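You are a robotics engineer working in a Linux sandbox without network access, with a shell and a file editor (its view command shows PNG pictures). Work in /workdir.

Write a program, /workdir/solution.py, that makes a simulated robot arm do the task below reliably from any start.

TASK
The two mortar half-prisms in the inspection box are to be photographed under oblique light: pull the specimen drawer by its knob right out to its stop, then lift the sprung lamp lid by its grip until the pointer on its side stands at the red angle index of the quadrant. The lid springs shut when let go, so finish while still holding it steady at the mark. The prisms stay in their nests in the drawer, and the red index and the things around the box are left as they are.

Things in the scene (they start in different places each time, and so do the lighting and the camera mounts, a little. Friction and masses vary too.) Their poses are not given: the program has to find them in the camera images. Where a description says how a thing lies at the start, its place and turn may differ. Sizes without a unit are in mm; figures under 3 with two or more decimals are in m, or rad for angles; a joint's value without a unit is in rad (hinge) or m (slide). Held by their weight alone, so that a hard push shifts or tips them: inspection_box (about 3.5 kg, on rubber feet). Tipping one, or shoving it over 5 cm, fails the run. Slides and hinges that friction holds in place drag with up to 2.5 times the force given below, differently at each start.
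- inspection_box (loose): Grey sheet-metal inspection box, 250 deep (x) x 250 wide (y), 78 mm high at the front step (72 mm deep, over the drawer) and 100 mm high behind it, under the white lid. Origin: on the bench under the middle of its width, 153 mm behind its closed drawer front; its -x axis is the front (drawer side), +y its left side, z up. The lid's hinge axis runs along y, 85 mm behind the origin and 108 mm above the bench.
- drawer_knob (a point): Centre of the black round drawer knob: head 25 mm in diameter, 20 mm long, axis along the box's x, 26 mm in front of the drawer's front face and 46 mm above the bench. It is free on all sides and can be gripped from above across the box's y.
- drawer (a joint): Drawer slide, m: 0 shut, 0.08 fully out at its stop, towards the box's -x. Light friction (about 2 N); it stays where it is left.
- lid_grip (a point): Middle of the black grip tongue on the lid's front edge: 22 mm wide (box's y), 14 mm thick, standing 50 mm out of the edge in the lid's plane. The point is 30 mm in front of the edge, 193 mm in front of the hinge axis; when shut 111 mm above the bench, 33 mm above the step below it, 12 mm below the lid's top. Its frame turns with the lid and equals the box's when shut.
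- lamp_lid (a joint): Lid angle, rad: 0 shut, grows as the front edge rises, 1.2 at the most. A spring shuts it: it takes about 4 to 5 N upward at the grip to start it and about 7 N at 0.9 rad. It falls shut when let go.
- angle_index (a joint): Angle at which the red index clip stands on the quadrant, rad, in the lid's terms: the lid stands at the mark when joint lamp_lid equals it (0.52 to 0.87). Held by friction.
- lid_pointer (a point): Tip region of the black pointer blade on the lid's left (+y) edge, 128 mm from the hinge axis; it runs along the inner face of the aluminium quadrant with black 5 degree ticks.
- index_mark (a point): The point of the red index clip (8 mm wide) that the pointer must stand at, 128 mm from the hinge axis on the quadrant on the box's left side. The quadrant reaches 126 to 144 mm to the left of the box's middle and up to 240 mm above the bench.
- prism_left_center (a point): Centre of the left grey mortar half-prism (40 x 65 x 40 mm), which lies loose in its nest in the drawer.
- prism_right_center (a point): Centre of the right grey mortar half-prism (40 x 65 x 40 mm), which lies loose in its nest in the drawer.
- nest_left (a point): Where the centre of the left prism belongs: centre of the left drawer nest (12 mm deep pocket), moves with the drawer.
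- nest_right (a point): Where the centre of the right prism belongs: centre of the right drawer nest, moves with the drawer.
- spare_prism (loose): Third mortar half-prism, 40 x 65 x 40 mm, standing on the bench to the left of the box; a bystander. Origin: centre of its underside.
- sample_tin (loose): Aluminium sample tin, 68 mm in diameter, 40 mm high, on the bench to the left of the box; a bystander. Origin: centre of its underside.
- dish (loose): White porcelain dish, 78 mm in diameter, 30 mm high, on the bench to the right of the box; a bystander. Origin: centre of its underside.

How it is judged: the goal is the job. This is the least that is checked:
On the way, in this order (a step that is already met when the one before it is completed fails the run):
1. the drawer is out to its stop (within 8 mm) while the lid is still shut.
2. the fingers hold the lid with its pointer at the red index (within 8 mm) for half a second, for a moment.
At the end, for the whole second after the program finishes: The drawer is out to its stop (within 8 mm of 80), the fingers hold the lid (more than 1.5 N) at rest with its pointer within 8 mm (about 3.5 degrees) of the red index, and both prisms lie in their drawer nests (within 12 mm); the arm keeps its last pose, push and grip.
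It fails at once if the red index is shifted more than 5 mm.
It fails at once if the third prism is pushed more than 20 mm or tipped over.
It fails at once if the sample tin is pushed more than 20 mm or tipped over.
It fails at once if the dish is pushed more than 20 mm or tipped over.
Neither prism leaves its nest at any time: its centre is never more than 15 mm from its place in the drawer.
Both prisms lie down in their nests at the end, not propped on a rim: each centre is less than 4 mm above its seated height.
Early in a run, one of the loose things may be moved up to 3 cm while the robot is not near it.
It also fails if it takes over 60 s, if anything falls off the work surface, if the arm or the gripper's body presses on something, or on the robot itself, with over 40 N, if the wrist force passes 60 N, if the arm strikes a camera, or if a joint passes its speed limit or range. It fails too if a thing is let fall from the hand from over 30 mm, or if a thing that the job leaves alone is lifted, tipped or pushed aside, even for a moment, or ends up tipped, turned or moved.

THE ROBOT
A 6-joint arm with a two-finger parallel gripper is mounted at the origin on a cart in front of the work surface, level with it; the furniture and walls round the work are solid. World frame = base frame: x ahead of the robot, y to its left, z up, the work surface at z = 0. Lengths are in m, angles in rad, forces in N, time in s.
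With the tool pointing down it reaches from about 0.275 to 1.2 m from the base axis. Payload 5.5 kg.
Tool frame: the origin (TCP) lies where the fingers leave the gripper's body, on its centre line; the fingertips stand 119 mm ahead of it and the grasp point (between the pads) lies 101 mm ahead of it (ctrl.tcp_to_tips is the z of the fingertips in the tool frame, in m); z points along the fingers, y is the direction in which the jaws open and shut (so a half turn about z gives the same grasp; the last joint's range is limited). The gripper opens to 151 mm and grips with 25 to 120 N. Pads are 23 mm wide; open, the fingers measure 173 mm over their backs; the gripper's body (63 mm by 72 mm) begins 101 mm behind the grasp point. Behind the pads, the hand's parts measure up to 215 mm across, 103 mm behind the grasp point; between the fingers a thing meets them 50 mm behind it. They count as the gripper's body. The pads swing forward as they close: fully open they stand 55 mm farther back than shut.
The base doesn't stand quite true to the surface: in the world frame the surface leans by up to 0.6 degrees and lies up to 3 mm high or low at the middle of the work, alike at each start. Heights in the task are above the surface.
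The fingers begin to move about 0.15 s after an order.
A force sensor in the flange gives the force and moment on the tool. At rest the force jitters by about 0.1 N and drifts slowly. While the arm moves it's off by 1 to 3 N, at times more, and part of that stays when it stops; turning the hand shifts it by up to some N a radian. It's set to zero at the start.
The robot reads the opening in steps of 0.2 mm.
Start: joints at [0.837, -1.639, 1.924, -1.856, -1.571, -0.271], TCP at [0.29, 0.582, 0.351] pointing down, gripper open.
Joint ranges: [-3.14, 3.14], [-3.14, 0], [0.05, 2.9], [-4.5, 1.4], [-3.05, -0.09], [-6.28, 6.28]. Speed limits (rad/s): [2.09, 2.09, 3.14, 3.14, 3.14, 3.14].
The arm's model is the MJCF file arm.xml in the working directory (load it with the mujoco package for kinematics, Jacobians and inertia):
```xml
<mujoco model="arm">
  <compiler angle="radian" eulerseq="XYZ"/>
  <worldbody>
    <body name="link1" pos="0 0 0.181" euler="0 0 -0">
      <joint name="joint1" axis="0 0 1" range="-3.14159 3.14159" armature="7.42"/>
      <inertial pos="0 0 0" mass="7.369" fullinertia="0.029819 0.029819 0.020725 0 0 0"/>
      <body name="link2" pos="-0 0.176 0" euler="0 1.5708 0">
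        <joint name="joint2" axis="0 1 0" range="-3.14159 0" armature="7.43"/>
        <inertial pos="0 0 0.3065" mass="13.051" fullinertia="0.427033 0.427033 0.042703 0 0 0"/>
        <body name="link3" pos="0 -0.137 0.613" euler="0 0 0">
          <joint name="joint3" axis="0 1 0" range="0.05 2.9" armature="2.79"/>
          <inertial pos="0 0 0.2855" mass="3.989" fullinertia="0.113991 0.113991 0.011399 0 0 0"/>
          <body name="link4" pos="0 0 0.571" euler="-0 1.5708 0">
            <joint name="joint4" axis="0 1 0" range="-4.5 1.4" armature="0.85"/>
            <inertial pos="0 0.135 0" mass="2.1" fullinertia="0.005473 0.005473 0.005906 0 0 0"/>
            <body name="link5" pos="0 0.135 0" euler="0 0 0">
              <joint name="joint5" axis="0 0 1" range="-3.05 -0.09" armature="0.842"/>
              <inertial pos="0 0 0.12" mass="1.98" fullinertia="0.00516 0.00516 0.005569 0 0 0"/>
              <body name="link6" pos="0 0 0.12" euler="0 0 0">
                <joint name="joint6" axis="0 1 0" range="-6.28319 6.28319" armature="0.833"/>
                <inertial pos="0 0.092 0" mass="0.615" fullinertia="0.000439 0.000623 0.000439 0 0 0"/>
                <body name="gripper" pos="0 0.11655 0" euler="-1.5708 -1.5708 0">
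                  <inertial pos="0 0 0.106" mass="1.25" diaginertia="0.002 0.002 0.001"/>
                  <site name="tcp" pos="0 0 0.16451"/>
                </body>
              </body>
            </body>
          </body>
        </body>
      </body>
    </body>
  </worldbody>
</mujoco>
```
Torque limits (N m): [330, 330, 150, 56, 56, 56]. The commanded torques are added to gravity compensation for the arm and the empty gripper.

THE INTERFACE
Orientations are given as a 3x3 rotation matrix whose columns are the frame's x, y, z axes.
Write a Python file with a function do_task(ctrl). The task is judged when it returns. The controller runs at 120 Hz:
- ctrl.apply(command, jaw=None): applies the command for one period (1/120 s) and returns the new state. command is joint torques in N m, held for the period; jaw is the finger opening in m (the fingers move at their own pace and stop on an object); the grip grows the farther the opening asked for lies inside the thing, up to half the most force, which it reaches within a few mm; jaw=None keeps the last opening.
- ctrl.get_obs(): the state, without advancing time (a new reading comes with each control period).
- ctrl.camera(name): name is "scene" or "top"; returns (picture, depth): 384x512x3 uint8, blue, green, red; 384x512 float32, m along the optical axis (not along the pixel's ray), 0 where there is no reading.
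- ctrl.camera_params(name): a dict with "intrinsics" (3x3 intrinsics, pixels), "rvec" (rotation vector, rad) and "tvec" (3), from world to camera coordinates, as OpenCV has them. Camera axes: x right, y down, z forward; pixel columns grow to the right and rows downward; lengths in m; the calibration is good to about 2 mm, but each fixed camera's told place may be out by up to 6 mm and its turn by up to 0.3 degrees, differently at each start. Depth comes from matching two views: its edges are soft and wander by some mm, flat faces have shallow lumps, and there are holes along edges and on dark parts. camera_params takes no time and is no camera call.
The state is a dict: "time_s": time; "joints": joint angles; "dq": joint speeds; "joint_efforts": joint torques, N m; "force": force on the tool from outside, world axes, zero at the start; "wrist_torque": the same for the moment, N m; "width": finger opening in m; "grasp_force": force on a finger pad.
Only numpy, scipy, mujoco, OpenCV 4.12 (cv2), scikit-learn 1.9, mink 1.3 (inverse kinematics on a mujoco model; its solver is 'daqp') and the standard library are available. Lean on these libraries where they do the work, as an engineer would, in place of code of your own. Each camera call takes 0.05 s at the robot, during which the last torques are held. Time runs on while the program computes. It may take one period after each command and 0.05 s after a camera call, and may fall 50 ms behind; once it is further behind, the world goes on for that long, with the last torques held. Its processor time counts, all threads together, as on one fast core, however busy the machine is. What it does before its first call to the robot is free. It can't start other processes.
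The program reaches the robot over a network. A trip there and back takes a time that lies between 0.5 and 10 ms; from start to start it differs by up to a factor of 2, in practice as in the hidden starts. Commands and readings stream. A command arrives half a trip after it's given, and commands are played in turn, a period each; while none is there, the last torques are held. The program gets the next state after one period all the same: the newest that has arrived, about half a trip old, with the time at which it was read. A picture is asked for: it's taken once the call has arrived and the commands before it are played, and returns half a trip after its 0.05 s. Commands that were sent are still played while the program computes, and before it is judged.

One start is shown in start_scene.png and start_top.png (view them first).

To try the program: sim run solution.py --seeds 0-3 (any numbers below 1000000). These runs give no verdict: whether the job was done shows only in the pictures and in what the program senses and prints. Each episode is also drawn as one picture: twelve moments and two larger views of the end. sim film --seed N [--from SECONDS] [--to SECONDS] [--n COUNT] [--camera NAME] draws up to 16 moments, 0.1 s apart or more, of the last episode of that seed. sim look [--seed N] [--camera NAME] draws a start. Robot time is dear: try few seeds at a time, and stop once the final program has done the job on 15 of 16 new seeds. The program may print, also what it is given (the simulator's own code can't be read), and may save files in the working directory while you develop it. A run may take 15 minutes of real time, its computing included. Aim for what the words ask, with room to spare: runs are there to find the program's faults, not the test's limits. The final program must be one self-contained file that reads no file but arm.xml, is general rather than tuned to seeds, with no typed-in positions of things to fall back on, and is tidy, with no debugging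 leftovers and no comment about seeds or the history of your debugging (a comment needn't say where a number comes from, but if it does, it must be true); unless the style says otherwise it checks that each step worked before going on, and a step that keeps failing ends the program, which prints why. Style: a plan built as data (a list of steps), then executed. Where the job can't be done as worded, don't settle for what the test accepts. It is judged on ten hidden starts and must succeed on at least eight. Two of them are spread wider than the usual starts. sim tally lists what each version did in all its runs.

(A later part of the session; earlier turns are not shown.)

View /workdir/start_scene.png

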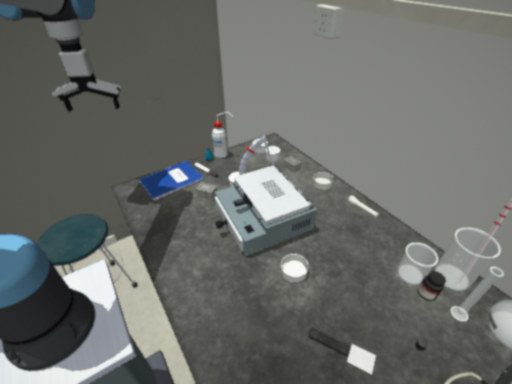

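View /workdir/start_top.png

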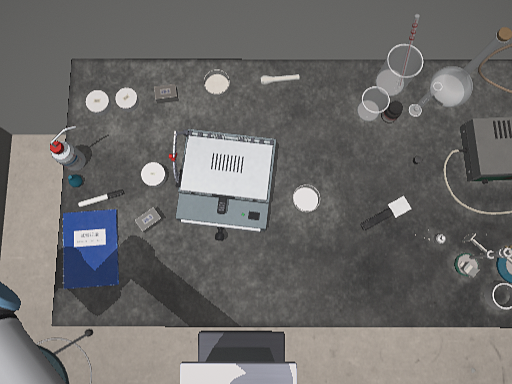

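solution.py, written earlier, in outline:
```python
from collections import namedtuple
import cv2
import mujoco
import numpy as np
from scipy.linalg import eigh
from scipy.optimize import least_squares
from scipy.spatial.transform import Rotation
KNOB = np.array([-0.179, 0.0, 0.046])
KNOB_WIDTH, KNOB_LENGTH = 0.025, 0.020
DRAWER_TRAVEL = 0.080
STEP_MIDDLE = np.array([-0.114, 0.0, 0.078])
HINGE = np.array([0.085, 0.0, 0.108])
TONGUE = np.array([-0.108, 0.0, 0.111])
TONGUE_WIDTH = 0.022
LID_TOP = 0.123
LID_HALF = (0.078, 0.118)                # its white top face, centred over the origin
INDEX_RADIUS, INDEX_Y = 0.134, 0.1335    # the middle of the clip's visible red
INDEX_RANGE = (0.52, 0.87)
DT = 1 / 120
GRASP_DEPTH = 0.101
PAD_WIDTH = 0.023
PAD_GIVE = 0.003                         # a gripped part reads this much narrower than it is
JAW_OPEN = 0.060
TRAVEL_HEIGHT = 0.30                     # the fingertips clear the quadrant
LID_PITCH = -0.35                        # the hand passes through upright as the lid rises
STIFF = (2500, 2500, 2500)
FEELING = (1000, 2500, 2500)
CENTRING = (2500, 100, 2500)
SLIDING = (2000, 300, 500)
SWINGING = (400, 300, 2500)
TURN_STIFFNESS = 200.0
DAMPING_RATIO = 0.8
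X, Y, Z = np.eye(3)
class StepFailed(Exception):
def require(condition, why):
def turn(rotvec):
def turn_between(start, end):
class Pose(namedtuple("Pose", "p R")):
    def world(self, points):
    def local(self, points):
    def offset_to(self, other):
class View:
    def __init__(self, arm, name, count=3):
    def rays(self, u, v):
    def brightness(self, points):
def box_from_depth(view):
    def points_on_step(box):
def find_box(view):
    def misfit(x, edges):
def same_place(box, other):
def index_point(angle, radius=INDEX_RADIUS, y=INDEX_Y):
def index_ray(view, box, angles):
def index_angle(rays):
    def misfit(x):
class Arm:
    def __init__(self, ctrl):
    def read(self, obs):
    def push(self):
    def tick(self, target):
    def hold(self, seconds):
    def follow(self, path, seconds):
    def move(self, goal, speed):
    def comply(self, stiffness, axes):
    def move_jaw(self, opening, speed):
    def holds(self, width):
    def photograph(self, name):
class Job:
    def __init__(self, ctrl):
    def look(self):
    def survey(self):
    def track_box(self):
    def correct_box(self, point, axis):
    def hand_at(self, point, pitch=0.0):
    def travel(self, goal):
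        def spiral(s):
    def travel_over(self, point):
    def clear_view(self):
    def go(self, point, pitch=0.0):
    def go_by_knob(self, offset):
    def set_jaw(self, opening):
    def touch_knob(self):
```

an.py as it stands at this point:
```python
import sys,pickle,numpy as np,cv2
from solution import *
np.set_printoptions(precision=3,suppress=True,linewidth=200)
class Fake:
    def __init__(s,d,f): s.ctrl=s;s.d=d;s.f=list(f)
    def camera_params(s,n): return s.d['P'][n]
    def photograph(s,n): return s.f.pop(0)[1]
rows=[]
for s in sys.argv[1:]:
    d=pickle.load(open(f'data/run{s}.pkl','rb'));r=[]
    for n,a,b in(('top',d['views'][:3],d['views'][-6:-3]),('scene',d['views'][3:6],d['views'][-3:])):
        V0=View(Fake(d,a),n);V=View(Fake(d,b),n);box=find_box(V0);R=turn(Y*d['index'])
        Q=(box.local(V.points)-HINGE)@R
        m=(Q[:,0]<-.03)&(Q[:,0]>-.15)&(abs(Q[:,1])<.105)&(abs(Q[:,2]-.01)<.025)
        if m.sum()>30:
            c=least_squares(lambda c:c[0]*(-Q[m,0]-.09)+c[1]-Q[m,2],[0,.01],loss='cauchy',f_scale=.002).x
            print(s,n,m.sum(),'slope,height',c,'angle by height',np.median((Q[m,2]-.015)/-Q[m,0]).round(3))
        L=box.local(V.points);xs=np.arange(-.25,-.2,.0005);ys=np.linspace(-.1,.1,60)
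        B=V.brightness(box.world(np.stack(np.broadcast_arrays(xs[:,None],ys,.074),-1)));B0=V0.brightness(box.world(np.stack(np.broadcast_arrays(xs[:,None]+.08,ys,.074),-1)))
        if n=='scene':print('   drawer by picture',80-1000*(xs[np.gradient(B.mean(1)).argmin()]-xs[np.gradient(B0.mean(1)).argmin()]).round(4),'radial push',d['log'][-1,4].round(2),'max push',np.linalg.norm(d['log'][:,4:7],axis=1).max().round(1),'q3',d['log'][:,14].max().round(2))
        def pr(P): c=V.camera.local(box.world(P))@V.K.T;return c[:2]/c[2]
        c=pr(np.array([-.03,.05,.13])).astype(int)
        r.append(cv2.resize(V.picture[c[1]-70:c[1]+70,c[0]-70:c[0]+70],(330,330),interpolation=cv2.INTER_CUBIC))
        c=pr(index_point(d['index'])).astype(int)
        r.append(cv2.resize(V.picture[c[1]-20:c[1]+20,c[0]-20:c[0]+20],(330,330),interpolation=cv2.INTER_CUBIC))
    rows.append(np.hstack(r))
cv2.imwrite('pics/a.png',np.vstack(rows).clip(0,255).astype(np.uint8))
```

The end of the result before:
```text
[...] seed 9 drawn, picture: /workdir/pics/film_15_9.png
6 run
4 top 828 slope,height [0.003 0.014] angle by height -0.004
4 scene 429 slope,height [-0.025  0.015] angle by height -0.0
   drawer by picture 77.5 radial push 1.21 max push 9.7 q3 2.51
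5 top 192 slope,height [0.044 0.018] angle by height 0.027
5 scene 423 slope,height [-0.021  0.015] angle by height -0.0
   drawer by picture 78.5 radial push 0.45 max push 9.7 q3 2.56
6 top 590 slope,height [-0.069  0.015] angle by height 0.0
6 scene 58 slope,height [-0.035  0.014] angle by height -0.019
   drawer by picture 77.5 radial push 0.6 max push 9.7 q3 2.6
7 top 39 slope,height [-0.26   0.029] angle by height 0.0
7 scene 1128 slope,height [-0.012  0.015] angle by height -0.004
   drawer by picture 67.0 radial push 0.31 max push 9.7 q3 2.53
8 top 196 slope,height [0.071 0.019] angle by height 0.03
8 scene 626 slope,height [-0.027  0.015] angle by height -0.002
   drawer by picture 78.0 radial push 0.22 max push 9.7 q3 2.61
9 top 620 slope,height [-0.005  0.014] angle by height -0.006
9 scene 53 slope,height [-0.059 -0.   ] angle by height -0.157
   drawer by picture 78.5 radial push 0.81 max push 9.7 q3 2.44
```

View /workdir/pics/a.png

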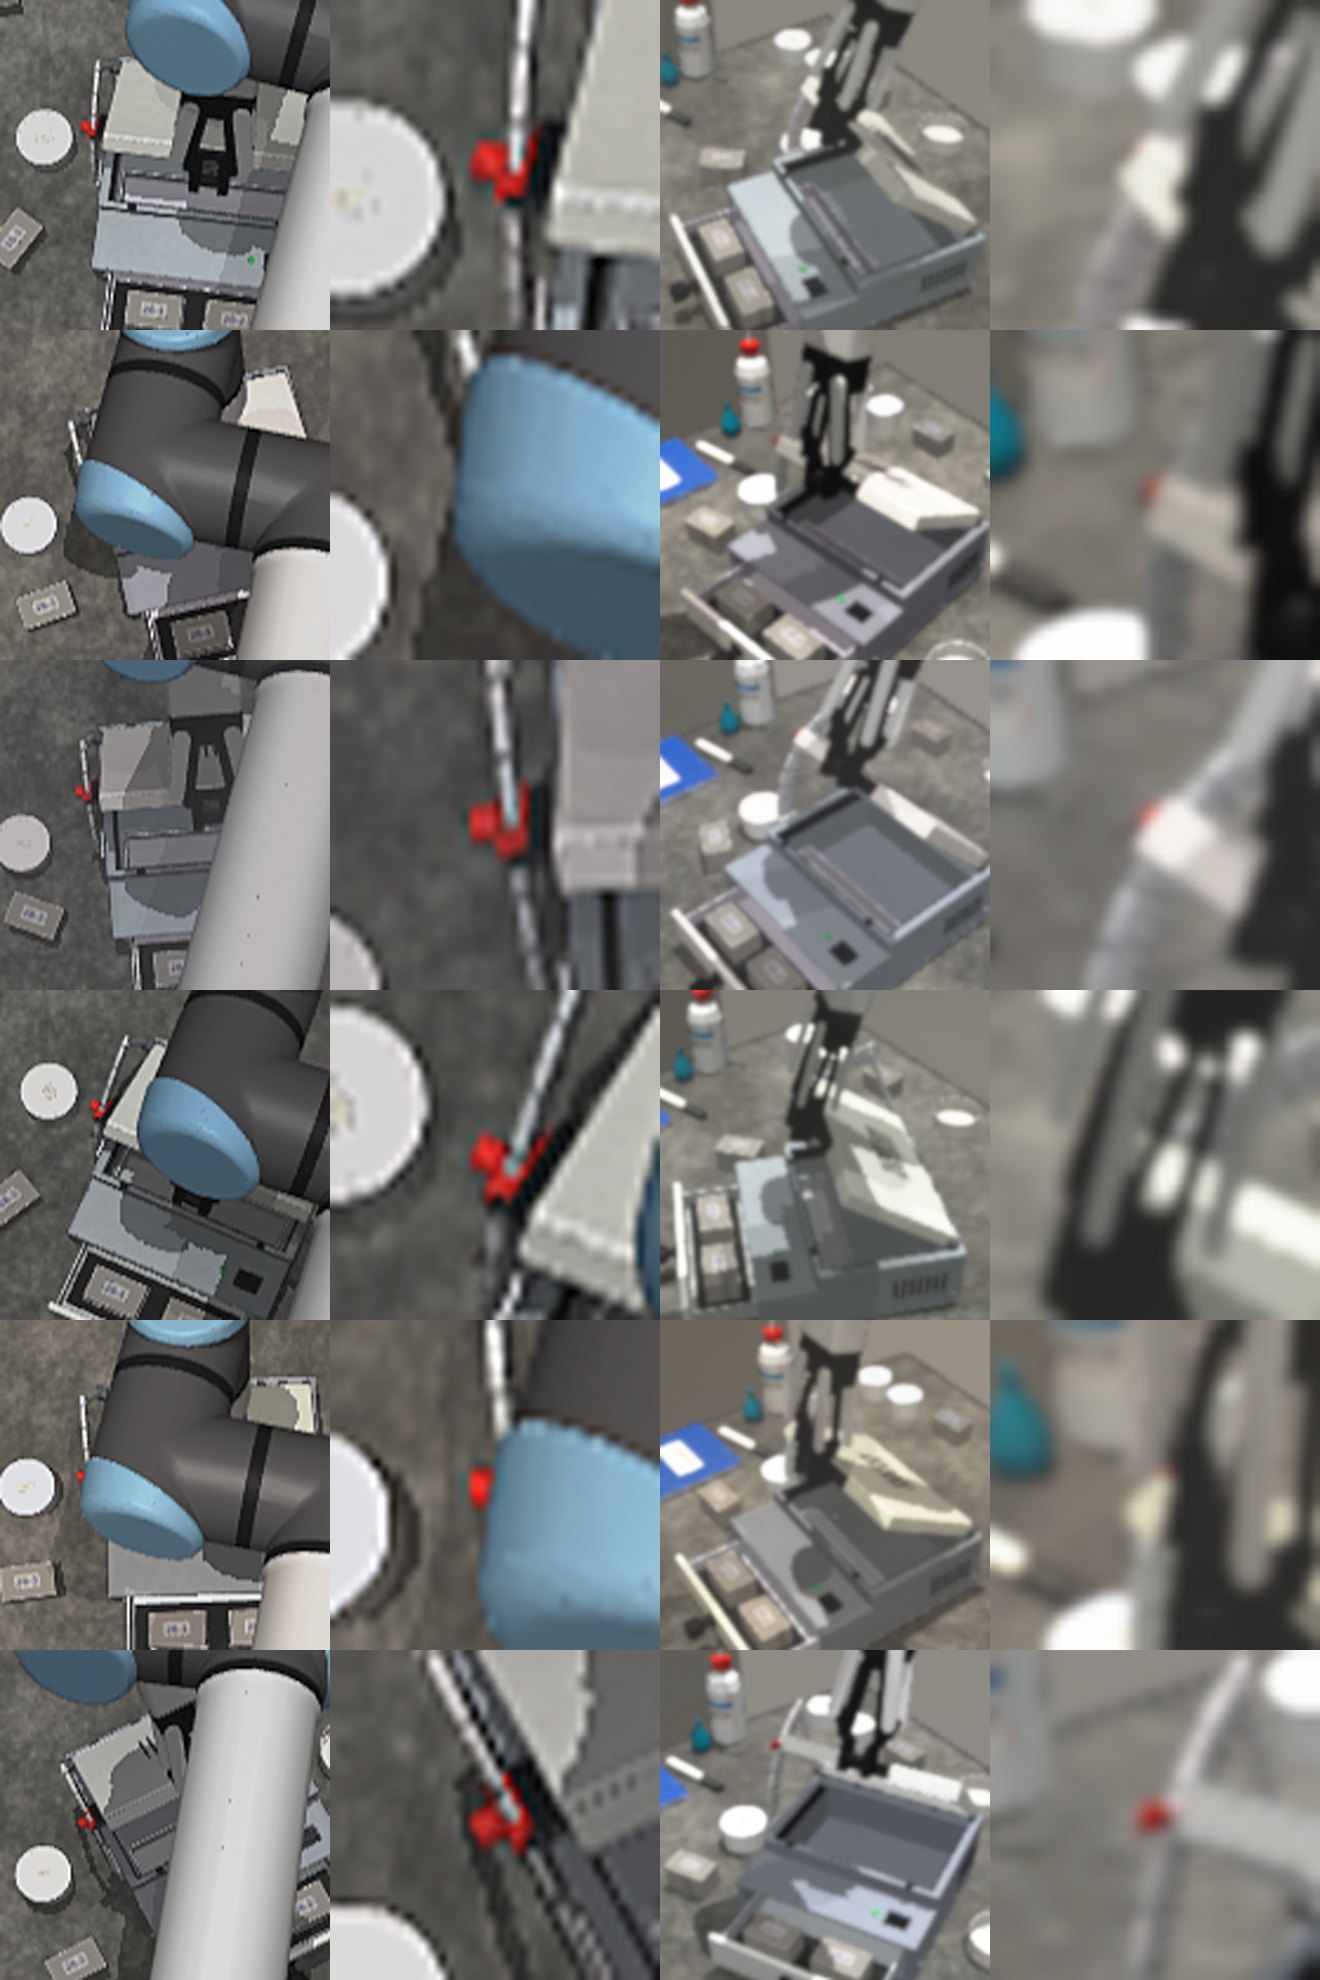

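```bash
cd /workdir; cat > an2.py <<'E'
exec(open('an.py').read().split('rows=[]')[0])
rows=[]
for s in sys.argv[1:]:
    d=pickle.load(open(f'data/run{s}.pkl','rb'));v=d['views']
    T,S=View(Fake(d,v[:3]),'top'),View(Fake(d,v[3:6]),'scene');bt,bs=find_box(T),find_box(S)
    import solution;c=np.clip;np.clip=lambda a,*k:a if isinstance(a,float) else c(a,*k)
    a=index_ray(T,bt,np.linspace(*INDEX_RANGE,12));b=index_ray(S,bs,[d['index']])
    print(s,'top/scene/both',np.array([index_angle(r) for r in([a],[b],[a,b])]));np.clip=c
    E=View(Fake(d,v[-3:]),'scene');M=View(Fake(d,v[-9:-6]),'top')
    xs=-.1-np.arange(340)*.0005;ys=np.linspace(.125,-.125,240);G=np.stack(np.broadcast_arrays(xs[:,None],ys,.074),-1)
    o=[]
    for V,bx in((E,bs),(M,bt)):
        im=cv2.cvtColor(V.brightness(bx.world(G)).clip(0,255).astype(np.uint8),cv2.COLOR_GRAY2BGR);im[266,::3]=(0,0,255);o.append(im)
    o.append(cv2.resize(cv2.absdiff(T.picture,M.picture)[80:320,130:400].astype(np.uint8),(240,213)))
    rows.append(np.vstack(o))
cv2.imwrite('pics/a.png',np.hstack(rows))
E
python3 an2.py 1 2 4 5 6 7 8 9
```

View /workdir/pics/a.png

```text
1 top/scene/both [0.641 0.651 0.649]
2 top/scene/both [0.741 0.749 0.748]
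4 top/scene/both [0.745 0.748 0.747]
5 top/scene/both [0.553 0.561 0.558]
6 top/scene/both [0.877 0.88  0.879]
7 top/scene/both [0.635 0.643 0.646]
8 top/scene/both [0.579 0.577 0.577]
9 top/scene/both [0.78  0.793 0.788]
```

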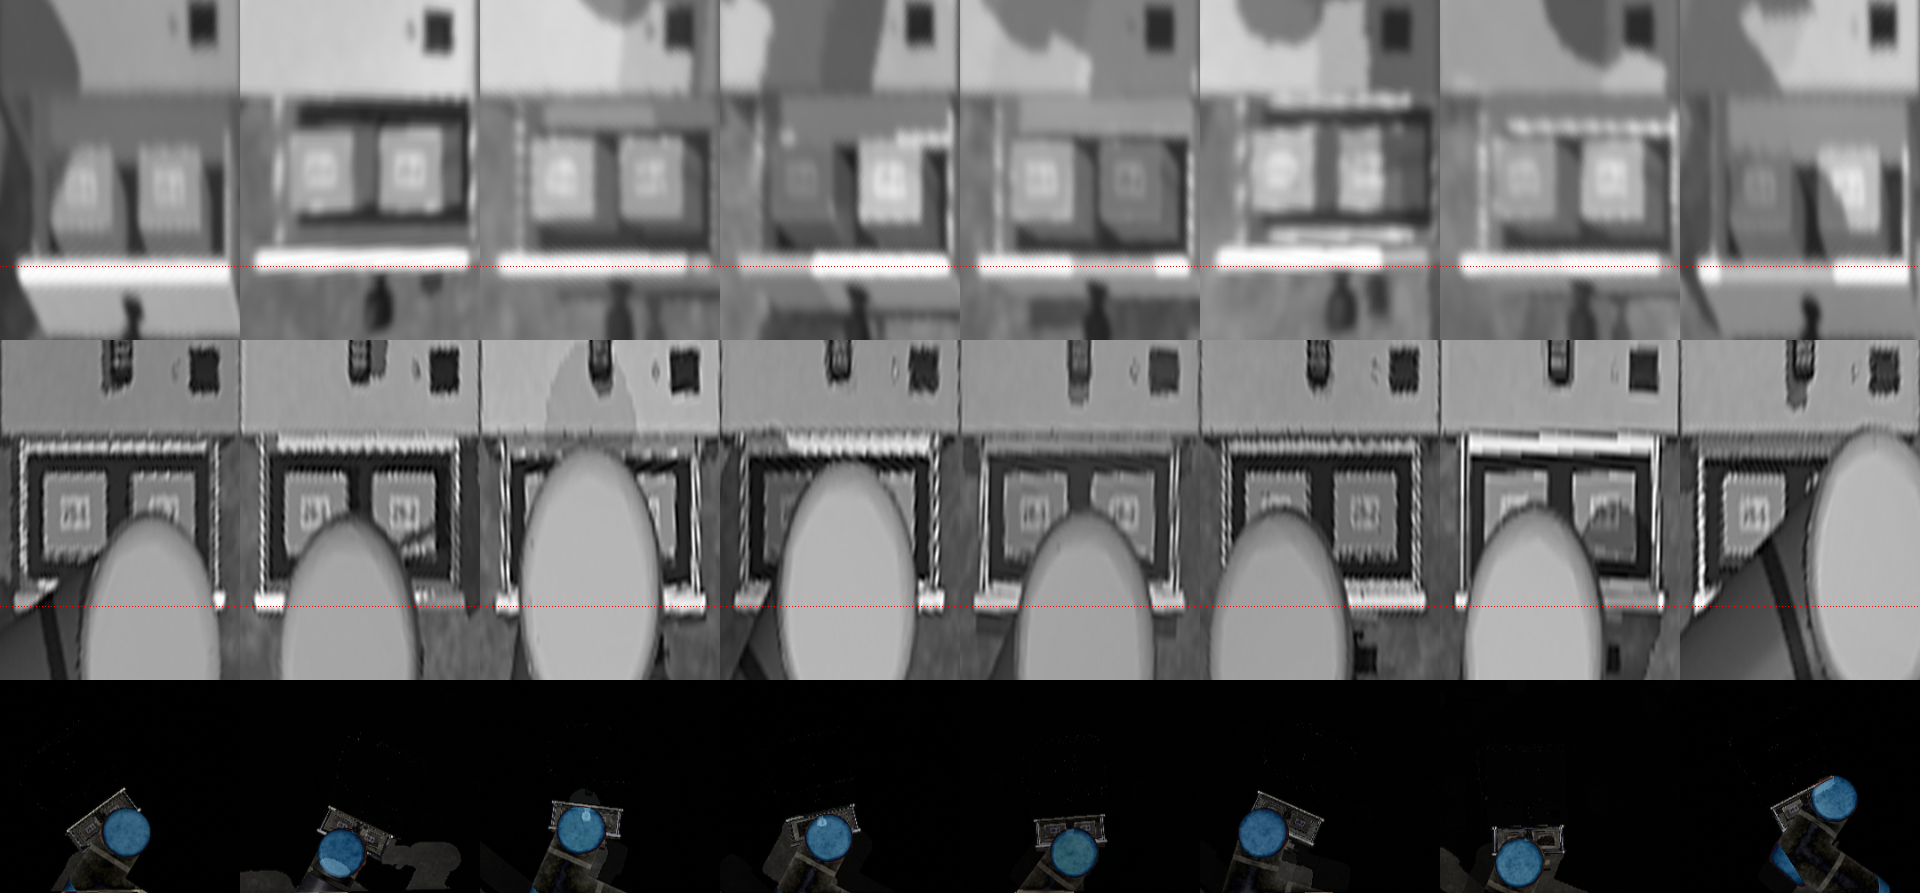

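```bash
cd /workdir; cat > inj.py <<'E'

def _once(name,n=1,after=True):
    f=getattr(Job,name);c=[0]
    def g(s,*a):
        c[0]+=1
        if c[0]==n and not after: raise StepFailed('injected '+name)
        r=f(s,*a)
        if c[0]==n: raise StepFailed('injected '+name)
        return r
    setattr(Job,name,g)
    for st in PLAN: st.actions[:]=[(g,)+a[1:] if a[0] is f else a for a in st.actions]
def _shift(j):
    d=np.array([-.022,.02,0]);R=turn(Z*.06)
    j.box=Pose(j.box.p+d,R@j.box.R);j.box_seen=Pose(j.box_seen.p+d,R@j.box_seen.R)
E
(cat solution.py inj.py; echo "PLAN[0].actions.append((_shift,));_once('pull_drawer');_once('hold_lid')") > f1.py
(cat solution.py inj.py; echo "_once('look',2,False)") > f2.py
(cat solution.py inj.py; echo "_once('touch_knob')") > f3.py
sim run f1.py --seeds 10; sim run f2.py --seeds 11; sim run f3.py --seeds 12
cat > reach.py <<'E'
from solution import *
import itertools
m=mujoco.MjModel.from_xml_path('arm.xml');d=mujoco.MjData(m)
def fk(q):
    d.qpos[:]=q;mujoco.mj_kinematics(m,d);t=d.site('tcp');R=t.xmat.reshape(3,3).copy();return Pose(t.xpos+.101*R[:,2],R)
for x,y,a in itertools.product((.53,.8),(-.18,0,.18),(-.8,0,.8)):
    j=Job.__new__(Job);j.home=fk([0.837,-1.639,1.924,-1.856,-1.571,-0.271]);j.box=Pose(np.array([x,y,0]),turn(Z*a));q=np.array([0,-1.8,2.4,-2.1,-1.57,-1]);Q=[]
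    for g in(j.hand_at(KNOB-.08*X),j.hand_at(TONGUE+(-.015,0,.055),LID_PITCH),j.hand_at(TONGUE,LID_PITCH),j.hand_at(HINGE+turn(Y*.87)@(TONGUE-HINGE),LID_PITCH+.87)):
        q=least_squares(lambda q:fk(q).offset_to(g),q).x;Q.append(q)
    Q=np.array(Q);print(x,y,a,np.minimum(Q-m.jnt_range[:,0],m.jnt_range[:,1]-Q).min(0).round(2))
E
python3 reach.py
```

```text
seed 10: ran (59.04 s)
  peaks (forces smoothed over 0.04 s; joint_speed as a share of its limit): {'wrist_N': 10.79, 'joint_speed': 0.3}
  printed:
    box at [0.691 0.007], turned -0.25 rad; index at 0.715 rad
    the box has shifted 29.9 mm and -0.060 rad
    knob felt -1.9 mm from where it was seen
    gripped 21.2 mm with 61 N, -0.0 mm to the side
    drawer out 80.1 mm under a pull of 9.7 N
    'pull the drawer to its stop' failed: injected pull_drawer
    gripped 21.2 mm with 61 N, -0.3 mm to the side
    drawer out 80.1 mm under a pull of 9.7 N
    gripped 18.9 mm with 60 N, +0.1 mm to the side
    lid held at 0.715 rad with 3.1 N
    'hold the lid at the index' failed: injected hold_lid
    gripped 18.9 mm with 60 N, -0.0 mm to the side
    lid held at 0.715 rad with 3.1 N
    done: the drawer is out and the lid is held at the index
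seed 10 drawn, picture: /workdir/pics/film_16_10.png
1 run
seed 11: ran (45.41 s)
  peaks (forces smoothed over 0.04 s; joint_speed as a share of its limit): {'wrist_N': 11.23, 'joint_speed': 0.33}
  printed:
    box at [ 0.665 -0.066], turned -0.08 rad; index at 0.583 rad
    moving the arm out of view: injected look
    knob felt +4.0 mm from where it was seen
    gripped 21.5 mm with 61 N, +2.8 mm to the side
    drawer out 80.1 mm under a pull of 9.7 N
    gripped 19.2 mm with 60 N, -0.4 mm to the side
    lid held at 0.583 rad with 3.4 N
    done: the drawer is out and the lid is held at the index
seed 11 drawn, picture: /workdir/pics/film_17_11.png
1 run
seed 12: stopped at 34.61 s: the force at the wrist passed 60 N (34.61 s)
  peaks (forces smoothed over 0.04 s; joint_speed as a share of its limit): {'wrist_N': 60.87, 'joint_speed': 0.31}
  printed:
    box at [0.674 0.027], turned 0.11 rad; index at 0.651 rad
    knob felt -3.3 mm from where it was seen
    'feel for the knob' failed: injected touch_knob
    box at [0.674 0.027], turned 0.10 rad; index at 0.650 rad
    knob felt -3.3 mm from where it was seen
seed 12 drawn, picture: /workdir/pics/film_18_12.png
1 run
0.53 -0.18 -0.8 [2.46 0.99 0.28 2.05 1.38 3.25]
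0.53 -0.18 0 [1.99 0.88 0.25 2.33 1.16 5.13]
0.53 -0.18 0.8 [1.98 1.3  0.5  2.25 1.   4.31]
0.53 0 -0.8 [2.7  1.09 0.34 2.11 1.23 3.45]
0.53 0 0 [2.44 0.71 0.2  2.3  1.26 5.59]
0.53 0 0.8 [2.2  1.05 0.34 2.34 1.08 4.54]
0.53 0.18 -0.8 [2.68 1.32 0.5  2.19 1.15 3.71]
0.53 0.18 0 [3.12 0.92 0.25 2.07 1.47 6.26]
0.53 0.18 0.8 [2.6  0.94 0.28 2.37 1.14 4.95]
0.8 -0.18 -0.8 [2.65 1.12 0.69 1.94 1.31 3.41]
0.8 -0.18 0 [2.51 1.09 0.61 1.96 1.28 5.65]
0.8 -0.18 0.8 [2.36 1.2  0.88 2.26 1.03 4.71]
0.8 0 -0.8 [2.83 1.19 0.74 2.02 1.23 3.57]
0.8 0 0 [2.81 1.12 0.56 1.91 1.37 5.96]
0.8 0 0.8 [2.58 1.19 0.74 2.22 1.09 4.92]
0.8 0.18 -0.8 [2.85 1.2  0.88 2.13 1.16 3.76]
0.8 0.18 0 [3.13 1.09 0.61 1.89 1.48 6.27]
0.8 0.18 0.8 [2.85 1.13 0.69 2.11 1.16 5.19]
```

```bash
cd /workdir; sim film --seed 12 --from 28.6 --to 34.6 --n 16; cp "$(ls -t pics/*.png | head -1)" pics/b.png
```

View /workdir/pics/b.png

View /workdir/pics/film_18_12.png

```text
picture: /workdir/pics/part_0_12.png
```

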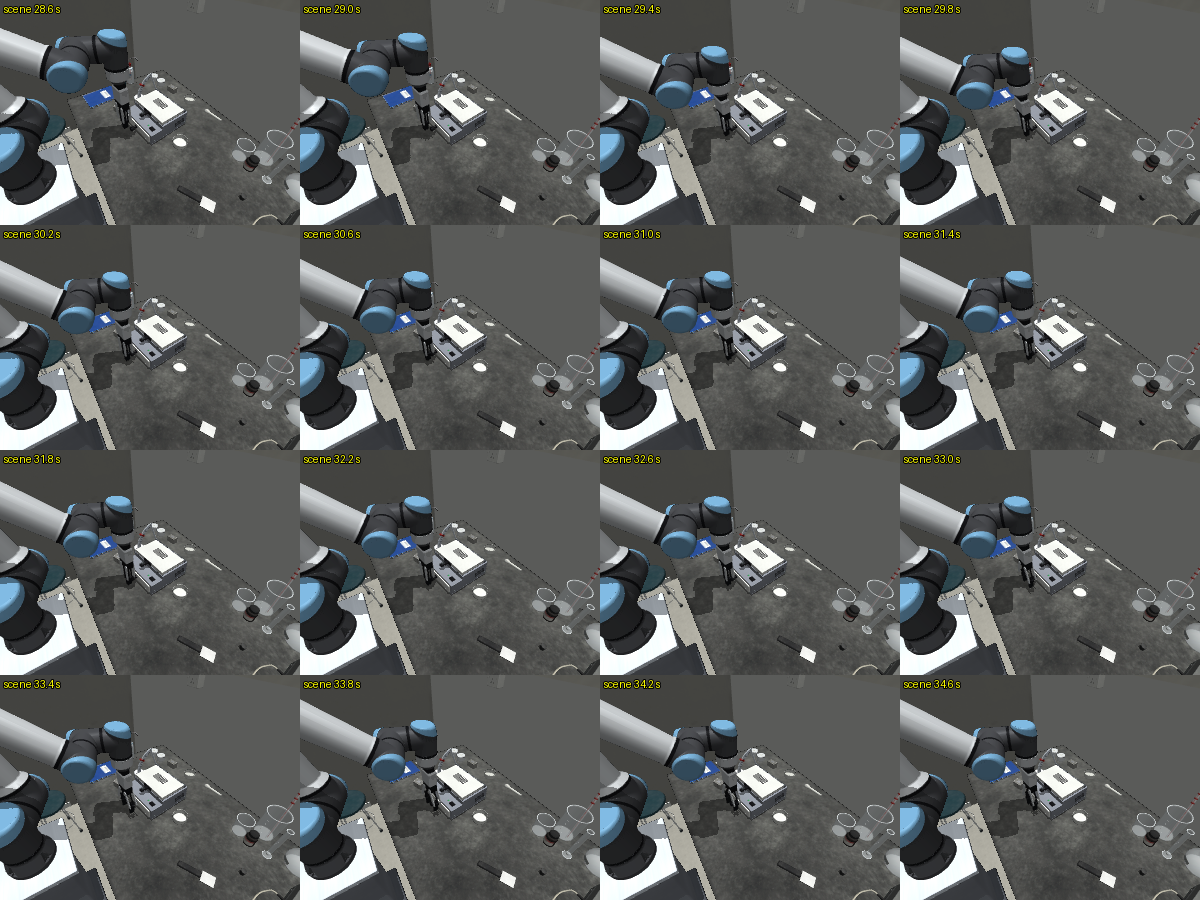

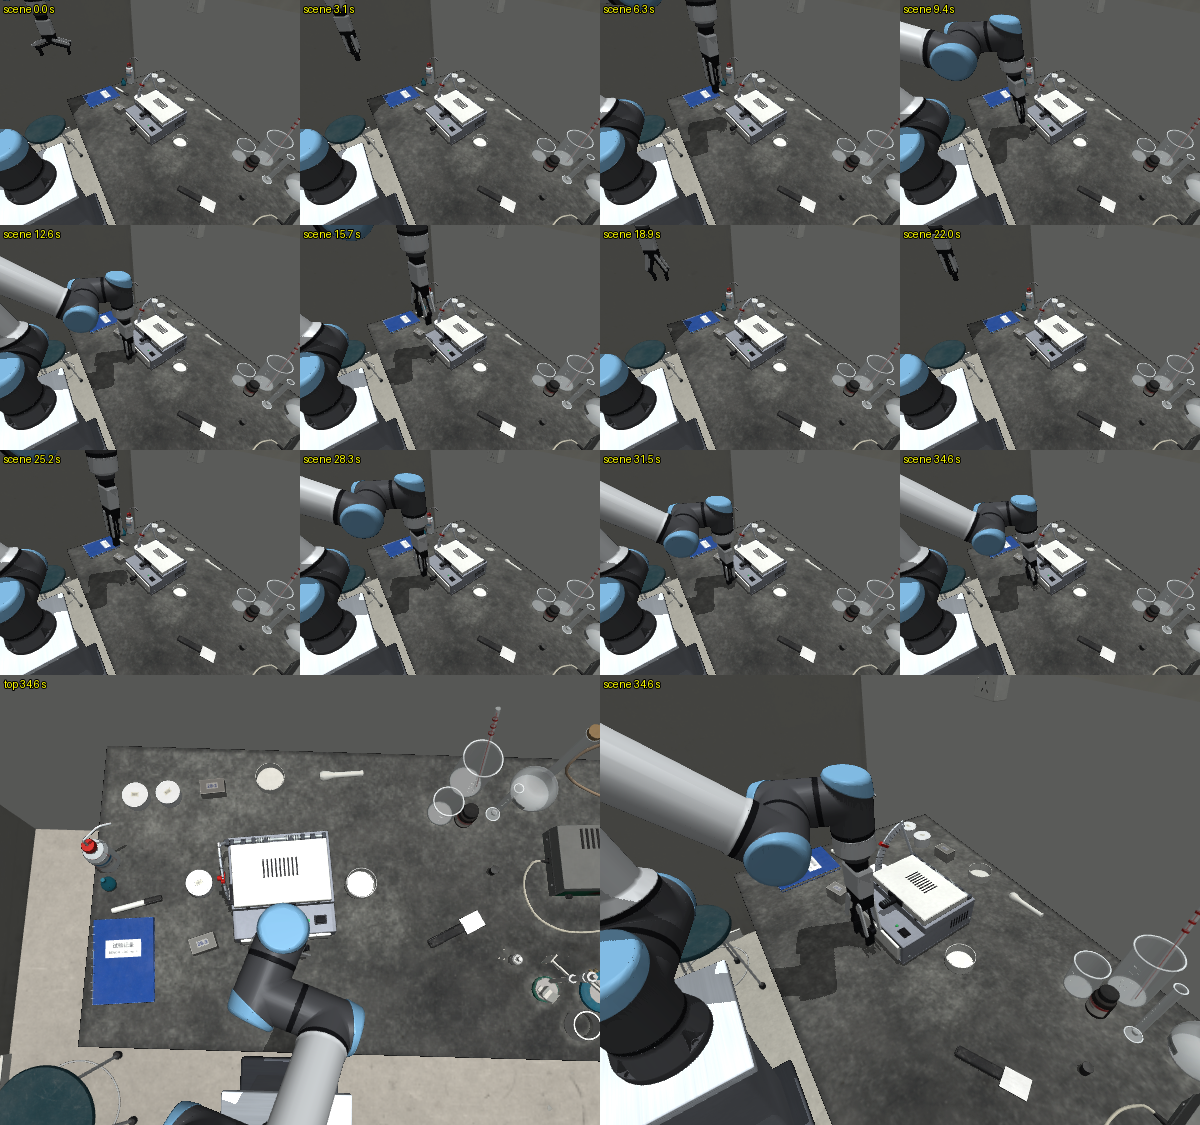

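```bash
cd /workdir; cat > pr.py <<'E'

np.set_printoptions(precision=1,suppress=True,linewidth=200)
_g=Job.grip;_t=Arm.tick;_on=[None,0]
def _tick(s,t):
    _t(s,t);_on[1]+=1
    if _on[0] and (_on[1]%8==0 or np.linalg.norm(s.obs['force'])>15): print('%.2f'%s.obs['time_s'],1e3*(_on[0].box.local(s.pose.p)-KNOB),s.push(),s.obs['force']@s.axes,'%.1f %.1f'%(1e3*s.obs['width'],s.obs['grasp_force']))
Arm.tick=_tick
def _start(j): _on[0]=j
PLAN[2].actions[:]=PLAN[2].actions[:1]+[(_start,)]+PLAN[2].actions[1:3]
del PLAN[3]
E
cat solution.py pr.py > f4.py; sim run f4.py --seeds 12
```

```text
seed 12: stopped at 15.49 s: the force at the wrist passed 60 N (15.49 s)
  peaks (forces smoothed over 0.04 s; joint_speed as a share of its limit): {'wrist_N': 60.5, 'joint_speed': 0.31}
  printed:
    box at [0.7 0. ], turned 0.11 rad; index at 0.651 rad
    knob felt -3.3 mm from where it was seen
    14.62 [-27.1   0.1  -0. ] [ 0.3 -0.1  0.1] [1.  2.3 3.8] 60.0 0.0
    14.62 [-27.2   0.1  -0.2] [ 0.6 -0.3  0.5] [-10.4   8.7 -14.9] 60.0 0.0
    14.64 [-26.7  -0.1   0.2] [-0.5  0.4 -0.6] [11.5 -4.1 15.3] 60.0 0.0
    14.66 [-27.2   0.1  -0.2] [ 0.8 -0.3  0.6] [-11.5   9.4 -15.6] 60.0 0.0
    14.68 [-26.5  -0.1   0.3] [-0.4  0.4 -0.6] [11.7 -4.6 15.9] 60.0 0.0
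    14.68 [-26.7   0.1  -0. ] [ 0.5 -0.2  0.1] [-0.4  2.9  3.1] 60.0 0.0
    14.69 [-26.7   0.1  -0.2] [ 0.9 -0.4  0.5] [-12.6   9.8 -17. ] 60.0 0.0
    14.71 [-25.8  -0.2   0.3] [-0.5  0.4 -0.8] [12.8 -5.4 17.4] 60.0 0.0
    14.72 [-25.9   0.2  -0.2] [ 1.  -0.4  0.5] [-13.4  10.7 -18.2] 60.0 0.0
    14.74 [-24.7  -0.2   0.4] [-0.5  0.4 -0.9] [13.5 -5.8 19.4] 60.0 0.0
    14.75 [-24.7   0.1   0. ] [ 0.6 -0.2 -0. ] [-0.6  2.9  3.1] 60.0 0.0
    14.76 [-24.5   0.2  -0.2] [ 1.  -0.4  0.4] [-14.5  10.3 -19.7] 60.0 0.0
    14.78 [-23.   -0.2   0.4] [-0.6  0.5 -1. ] [13.5 -7.  20.4] 60.0 0.0
    14.79 [-22.7   0.2  -0.2] [ 1.1 -0.4  0.4] [-15.7  11.4 -20.5] 60.0 0.0
    14.81 [-20.9  -0.2   0.4] [-0.6  0.5 -1.1] [15.5 -7.7 22.2] 60.0 0.0
    14.82 [-20.9   0.1   0. ] [ 0.7 -0.2 -0. ] [-0.7  2.8  4. ] 60.0 0.0
    14.82 [-20.4   0.2  -0.2] [ 1.2 -0.4  0.5] [-16.5  11.9 -21.8] 60.0 0.0
    14.84 [-18.5  -0.2   0.4] [-0.6  0.6 -1.1] [16.6 -7.9 23.9] 60.0 0.0
    14.86 [-17.8   0.1  -0.2] [ 1.2 -0.4  0.6] [-18.3  12.7 -23.5] 60.0 0.0
    14.88 [-15.7  -0.3   0.5] [-0.7  0.7 -1.1] [17.4 -8.8 25.4] 60.0 0.0
    14.88 [-15.6   0.1  -0. ] [ 0.8 -0.2  0.1] [-1.7  3.6  4.2] 60.0 0.0
    14.89 [-15.1   0.2  -0.3] [ 1.3 -0.4  0.7] [-20.1  13.8 -25.5] 60.0 0.0
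    14.91 [-12.8  -0.3   0.5] [-0.8  0.7 -1.2] [19.2 -9.6 27.4] 60.0 0.0
    14.93 [-12.3   0.2  -0.3] [ 1.4 -0.4  0.8] [-20.8  14.2 -27.2] 60.0 0.0
    14.94 [-10.   -0.3   0.5] [-0.8  0.8 -1.2] [ 21.7 -11.3  28.8] 60.0 0.0
    14.95 [-10.    0.1  -0.1] [ 0.9 -0.1  0.2] [-1.1  3.1  3.9] 60.0 0.0
    14.96 [-9.5  0.2 -0.4] [ 1.4 -0.4  0.9] [-21.8  14.6 -30.2] 60.0 0.0
    14.97 [-7.3 -0.4  0.5] [-0.9  0.9 -1.2] [ 22.9 -12.2  30.4] 60.0 0.0
    14.99 [-7.   0.1 -0.4] [ 1.5 -0.4  1. ] [-22.8  15.4 -32.4] 60.0 0.0
    15.01 [-4.9 -0.4  0.5] [-1.   1.  -1.3] [ 24.8 -12.7  32.8] 60.0 0.0
    15.02 [-5.2  0.1 -0.1] [ 1.  -0.1  0.3] [-1.3  3.3  3.5] 60.0 0.0
    15.03 [-4.9  0.2 -0.4] [ 1.6 -0.4  1.1] [-24.2  16.1 -35. ] 60.0 0.0
    15.04 [-2.9 -0.4  0.5] [-1.   1.  -1.3] [ 26.8 -13.8  35.7] 60.0 0.0
    15.06 [-3.2  0.2 -0.5] [ 1.8 -0.5  1.2] [-26.1  17.8 -37.2] 60.0 0.0
    15.07 [-1.4 -0.4  0.6] [-1.   1.  -1.4] [ 28.5 -14.8  38. ] 60.0 0.0
    15.08 [-2.   0.1 -0.2] [ 1.3 -0.2  0.4] [-2.1  4.3  4.8] 60.0 0.0
    15.09 [-2.   0.2 -0.5] [ 2.  -0.5  1.3] [-28.   18.9 -39.5] 60.0 0.0
    15.11 [-0.4 -0.4  0.6] [-1.   1.1 -1.5] [ 30.7 -15.6  41.1] 60.0 0.0
    15.12 [-1.3  0.2 -0.5] [ 2.2 -0.6  1.4] [-30.5  21.  -42.8] 60.0 0.0
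    15.14 [ 0.2 -0.5  0.7] [-1.   1.1 -1.7] [ 32.6 -16.5  44.4] 60.0 0.0
    15.15 [-0.8  0.1 -0.1] [ 1.6 -0.3  0.4] [-3.4  6.1  5.7] 60.0 0.0
    15.16 [-1.   0.3 -0.5] [ 2.4 -0.7  1.4] [-33.1  22.6 -46.1] 60.0 0.0
    15.18 [ 0.4 -0.5  0.8] [-1.1  1.2 -2. ] [ 34.2 -17.6  47.2] 60.0 0.0
    15.19 [-1.   0.3 -0.5] [ 2.6 -0.7  1.4] [-35.3  23.4 -49.5] 60.0 0.0
    15.21 [ 0.4 -0.5  0.9] [-1.   1.3 -2.2] [ 37.7 -19.8  51.3] 60.0 0.0
    15.22 [-0.8  0.2 -0.1] [ 2.1 -0.4  0.2] [-3.3  6.1  6.4] 60.0 0.0
    15.22 [-1.2  0.3 -0.6] [ 3.  -0.8  1.4] [-38.1  25.  -53.2] 60.0 0.0
    15.24 [ 0.4 -0.5  1. ] [-1.   1.3 -2.4] [ 39.7 -21.1  54.6] 60.0 0.0
    15.26 [-1.3  0.4 -0.6] [ 3.2 -0.9  1.4] [-40.9  26.8 -56.4] 60.0 0.0
    15.28 [ 0.5 -0.6  1.1] [-1.2  1.4 -2.7] [ 43.  -23.1  59.3] 60.0 0.0
    15.28 [-0.9  0.2 -0. ] [ 2.3 -0.5  0.1] [-3.5  6.4  7.3] 60.0 0.0
    15.29 [-1.3  0.4 -0.6] [ 3.4 -1.   1.5] [-43.7  28.  -61.3] 60.0 0.0
    15.31 [ 0.5 -0.6  1.2] [-1.   0.  -1.5] [ 47.  -25.2  63.2] 60.0 0.0
    15.32 [-1.4  0.8 -0.7] [ 3.8 -0.1  3.1] [-46.3  29.4 -65.4] 60.0 0.0
    15.34 [ 0.6 -0.3  1.2] [-1.2 -0.  -1.6] [ 47.2 -24.4  65.2] 60.0 0.0
    15.35 [-0.9  0.6  0. ] [ 2.5 -0.1  1.4] [-4.2  0.3 10. ] 60.0 0.0
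    15.36 [-1.3  0.9 -0.6] [ 3.6 -0.1  3. ] [-47.4  29.5 -67.7] 60.0 0.0
    15.38 [ 0.8 -0.3  1.4] [-1.7 -0.  -2. ] [ 48.8 -25.3  68.2] 60.0 0.0
    15.39 [-1.3  0.9 -0.5] [ 3.5 -0.1  2.7] [-48.5  30.3 -69.2] 60.0 0.0
    15.41 [ 0.8 -0.4  1.5] [-1.8 -0.  -2.4] [ 50.5 -25.   70. ] 60.0 0.0
    15.42 [-0.8  0.4  0.3] [ 2.2 -0.1  0.7] [-1.7  0.1 11.9] 60.0 0.0
    15.43 [-1.4  0.9 -0.5] [ 3.7 -0.1  2.6] [-50.5  31.3 -72.4] 60.0 0.0
    15.43 [0.3 0.  0.8] [-0.4 -0.  -0.7] [  2.8   6.  -15.7] 60.0 0.0
    15.44 [ 0.8 -0.5  1.6] [-1.9  0.  -2.7] [ 53.  -26.   71.9] 60.0 0.0
    15.46 [-1.4  0.9 -0.4] [ 3.8 -0.1  2.5] [-52.5  31.9 -73.5] 60.0 0.0
    15.47 [0.2 0.  0.9] [-0.4 -0.  -0.8] [  1.9   6.5 -16.4] 60.0 0.0
    15.47 [ 0.9 -0.5  1.8] [-1.9  0.  -3. ] [ 54.5 -27.6  75. ] 59.8 0.0
    15.48 [-0.8  0.4  0.4] [ 2.3 -0.1  0.3] [-0.2 -0.5 17.1] 59.6 0.0
seed 12 drawn, picture: /workdir/pics/film_19_12.png
1 run
```

```bash
cd /workdir; cat > idn.py <<'E'

class W:
    def __init__(s,c): s.c=c;s.L=[];s.amp=0;s.r=np.random.default_rng(0)
    def __getattr__(s,n): return getattr(s.c,n)
    def apply(s,t,j):
        n=s.amp*s.r.normal(size=6)*[3,3,2,.6,.6,.5];o=s.c.apply(t+n,j);s.L.append(np.r_[o['time_s'],n,t+n,o['joints'],o['dq'],o['joint_efforts'],o['force']]);return o
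def do_task(ctrl):
    w=W(ctrl);j=Job(w);j.box=Pose(np.array([.66,.027,0]),turn(Z*.11));j.arm.jaw=.06
    j.travel_over(KNOB-.04*X);j.go_by_knob((-.04,0,0.01));j.arm.hold(1)
    w.amp=1
    for _ in range(480):
        j.arm.tick(j.arm.target)
        if np.linalg.norm(j.arm.obs['force'])>40: break
    np.save('/workdir/data/id.npy',w.L)
E
cat solution.py idn.py > f5.py; sim run f5.py --seeds 12; cat > idan.py <<'E'
import numpy as np,mujoco
np.set_printoptions(precision=3,suppress=True,linewidth=220)
L=np.load('data/id.npy');t=L[:,0];n,u,q,v,e,f=L[:,1:7],L[:,7:13],L[:,13:19],L[:,19:25],L[:,25:31],L[:,31:]
print(len(L),np.unique(np.diff(t).round(3),return_counts=True))
for k in range(0,len(L)-30,60):print(round(t[k]-k/120,4),t[k],np.diff(v[k:k+60],axis=0).std(0)*1e3,np.diff(f[k:k+60],axis=0).std(0))
for k in range(-12,0):print(t[k],u[k],v[k],e[k])
m=mujoco.MjModel.from_xml_path('arm.xml');d=mujoco.MjData(m);d.qpos[:]=q[-1];mujoco.mj_forward(m,d);M=np.zeros((6,6))
for r,x in zip(M,np.eye(6)):mujoco.mj_mulM(m,d,r,x)
print(M)
i=np.nonzero(n[:,0])[0];a=u@np.linalg.inv(M)
for j in range(6):
    A=np.stack([a[i-k,j] for k in range(12)],1);print(j,np.linalg.lstsq(A,(v[i,j]-v[i-1,j])*120,rcond=None)[0])
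E
python3 idan.py
```

```text
seed 12: ran (8.85 s)
  peaks (forces smoothed over 0.04 s; joint_speed as a share of its limit): {'wrist_N': 26.14, 'joint_speed': 0.31}
seed 12 drawn, picture: /workdir/pics/film_20_12.png
1 run
905 (array([0.008]), array([904]))
0.0083 0.0083 [1.804 2.312 5.61  7.608 1.328 1.511] [0.357 0.381 0.356]
0.0083 0.5083 [1.638 1.578 3.376 4.292 1.604 1.458] [0.236 0.211 0.297]
0.0083 1.0083 [1.57  1.471 1.419 1.571 1.668 1.412] [0.355 0.345 0.344]
0.0083 1.5083 [1.203 1.465 1.815 1.656 1.616 1.586] [0.447 0.461 0.434]
0.0083 2.0083 [1.634 1.855 2.211 1.829 1.379 1.15 ] [0.55  0.526 0.592]
0.0083 2.5083 [1.804 1.933 2.654 2.024 1.989 1.053] [0.572 0.506 0.669]
0.0083 3.0083 [1.469 1.27  1.786 1.552 1.355 1.551] [0.464 0.495 0.478]
0.0083 3.5083 [1.126 1.436 1.577 1.418 1.449 1.432] [0.317 0.384 0.364]
0.0083 4.0083 [1.65  1.656 2.479 1.94  1.441 1.312] [0.269 0.265 0.359]
0.0083 4.5083 [1.182 1.435 1.937 1.366 1.374 1.523] [0.354 0.385 0.429]
0.0083 5.0083 [1.295 1.385 2.197 2.274 1.509 1.347] [0.458 0.379 0.503]
0.0083 5.5083 [1.466 2.451 6.769 5.396 1.429 1.349] [0.712 0.484 1.102]
0.0083 6.0083 [ 1.784  3.9   18.25  14.355  1.638  1.594] [1.952 0.978 2.736]
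0.0083 6.5083 [ 2.437  9.054 50.177 38.182  1.584  1.382] [5.388 2.625 7.5  ]
0.0083 7.0083 [  5.368  23.923 133.389 102.171   1.985   1.401] [14.567  7.064 20.164]
7.45 [ 1.047  2.813  6.812  2.068  0.142 -0.022] [-0.006 -0.031 -0.177 -0.136 -0.003  0.002] [ -4.384 -19.549 -66.327 -15.115  -0.203   0.057]
7.4583 [ 4.513 16.324 35.952 14.02   0.195 -0.08 ] [ 0.004 -0.001  0.043 -0.013  0.001  0.002] [ -2.005 -20.94  -58.444  -5.719   0.068   0.004]
7.4667 [-1.222 -2.887 -7.539 -2.357 -0.123  0.017] [ 0.006  0.033  0.181  0.143 -0.    -0.   ] [  4.518  -4.091 -14.59    6.312   0.184  -0.06 ]
7.475 [ -4.419 -17.028 -37.097 -14.528  -0.052   0.034] [-0.004  0.    -0.046  0.011 -0.001 -0.   ] [  1.973  -2.599 -23.052  -3.445  -0.068   0.013]
7.4833 [ 1.34   3.256  8.183  2.59   0.144 -0.06 ] [-0.006 -0.036 -0.189 -0.148 -0.001  0.001] [ -4.5   -20.168 -68.107 -15.765  -0.093   0.017]
7.4917 [ 4.727 17.719 38.717 15.136  0.116 -0.07 ] [ 0.005  0.002  0.049 -0.011  0.001  0.001] [ -1.934 -21.41  -58.859  -5.498   0.072  -0.045]
7.5 [-1.377 -3.651 -8.87  -2.828 -0.14   0.035] [0.008 0.036 0.193 0.152 0.001 0.001] [  4.81   -3.14  -12.034   7.238   0.127  -0.053]
7.5083 [ -4.81  -18.297 -39.64  -15.501  -0.124   0.032] [-0.005  0.001 -0.052  0.009 -0.     0.   ] [  2.026  -2.258 -22.46   -3.629  -0.105   0.021]
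7.5167 [ 1.568  3.526  9.154  2.956  0.139 -0.083] [-0.006 -0.036 -0.2   -0.156 -0.001 -0.   ] [ -4.936 -21.095 -70.558 -16.606  -0.166   0.018]
7.525 [10.256 18.309 40.749 15.993  0.44   0.562] [ 0.005  0.002  0.056 -0.007  0.003 -0.002] [ -1.947 -22.152 -59.84   -5.436   0.059  -0.057]
7.5333 [-2.275 -1.731 -3.959 -4.825 -0.383  0.068] [0.012 0.039 0.206 0.162 0.003 0.006] [  8.891  -2.824 -10.058   7.956   0.392   0.439]
7.5417 [ -5.386 -18.855 -43.587 -14.657  -0.507   0.115] [-0.002 -0.001 -0.046 -0.011 -0.003  0.007] [  1.736  -0.157 -16.857  -4.914  -0.265   0.034]
[[ 9.126 -0.947  0.424  0.058  0.136 -0.002]
 [-0.947 11.028  0.688  0.182 -0.     0.   ]
 [ 0.424  0.688  5.954  0.461 -0.     0.   ]
 [ 0.058  0.182  0.461  0.986 -0.     0.   ]
 [ 0.136 -0.    -0.    -0.     0.917 -0.   ]
 [-0.002  0.     0.     0.    -0.     0.835]]
0 [ 0.507  0.828 -0.936 -0.346  0.346  0.325 -0.334 -0.306  0.321  0.3   -0.342 -0.291]
1 [ 0.582  0.489 -0.632 -0.833  0.605  0.92  -0.606 -0.873  0.608  0.756 -0.491 -0.826]
2 [ 0.605  1.552 -0.937 -0.651  0.9    0.574 -0.779 -0.545  0.813  0.501 -0.828 -0.522]
3 [-0.205  0.755 -0.297 -0.201  0.269  0.214 -0.309 -0.205  0.288  0.209 -0.233 -0.163]
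4 [ 0.417  0.677 -0.434 -0.167  0.033  0.166 -0.058 -0.158 -0.129  0.178 -0.111 -0.16 ]
5 [-0.078  1.308 -0.025  0.028  0.119 -0.114 -0.168  0.048  0.084 -0.161 -0.108  0.118]
```

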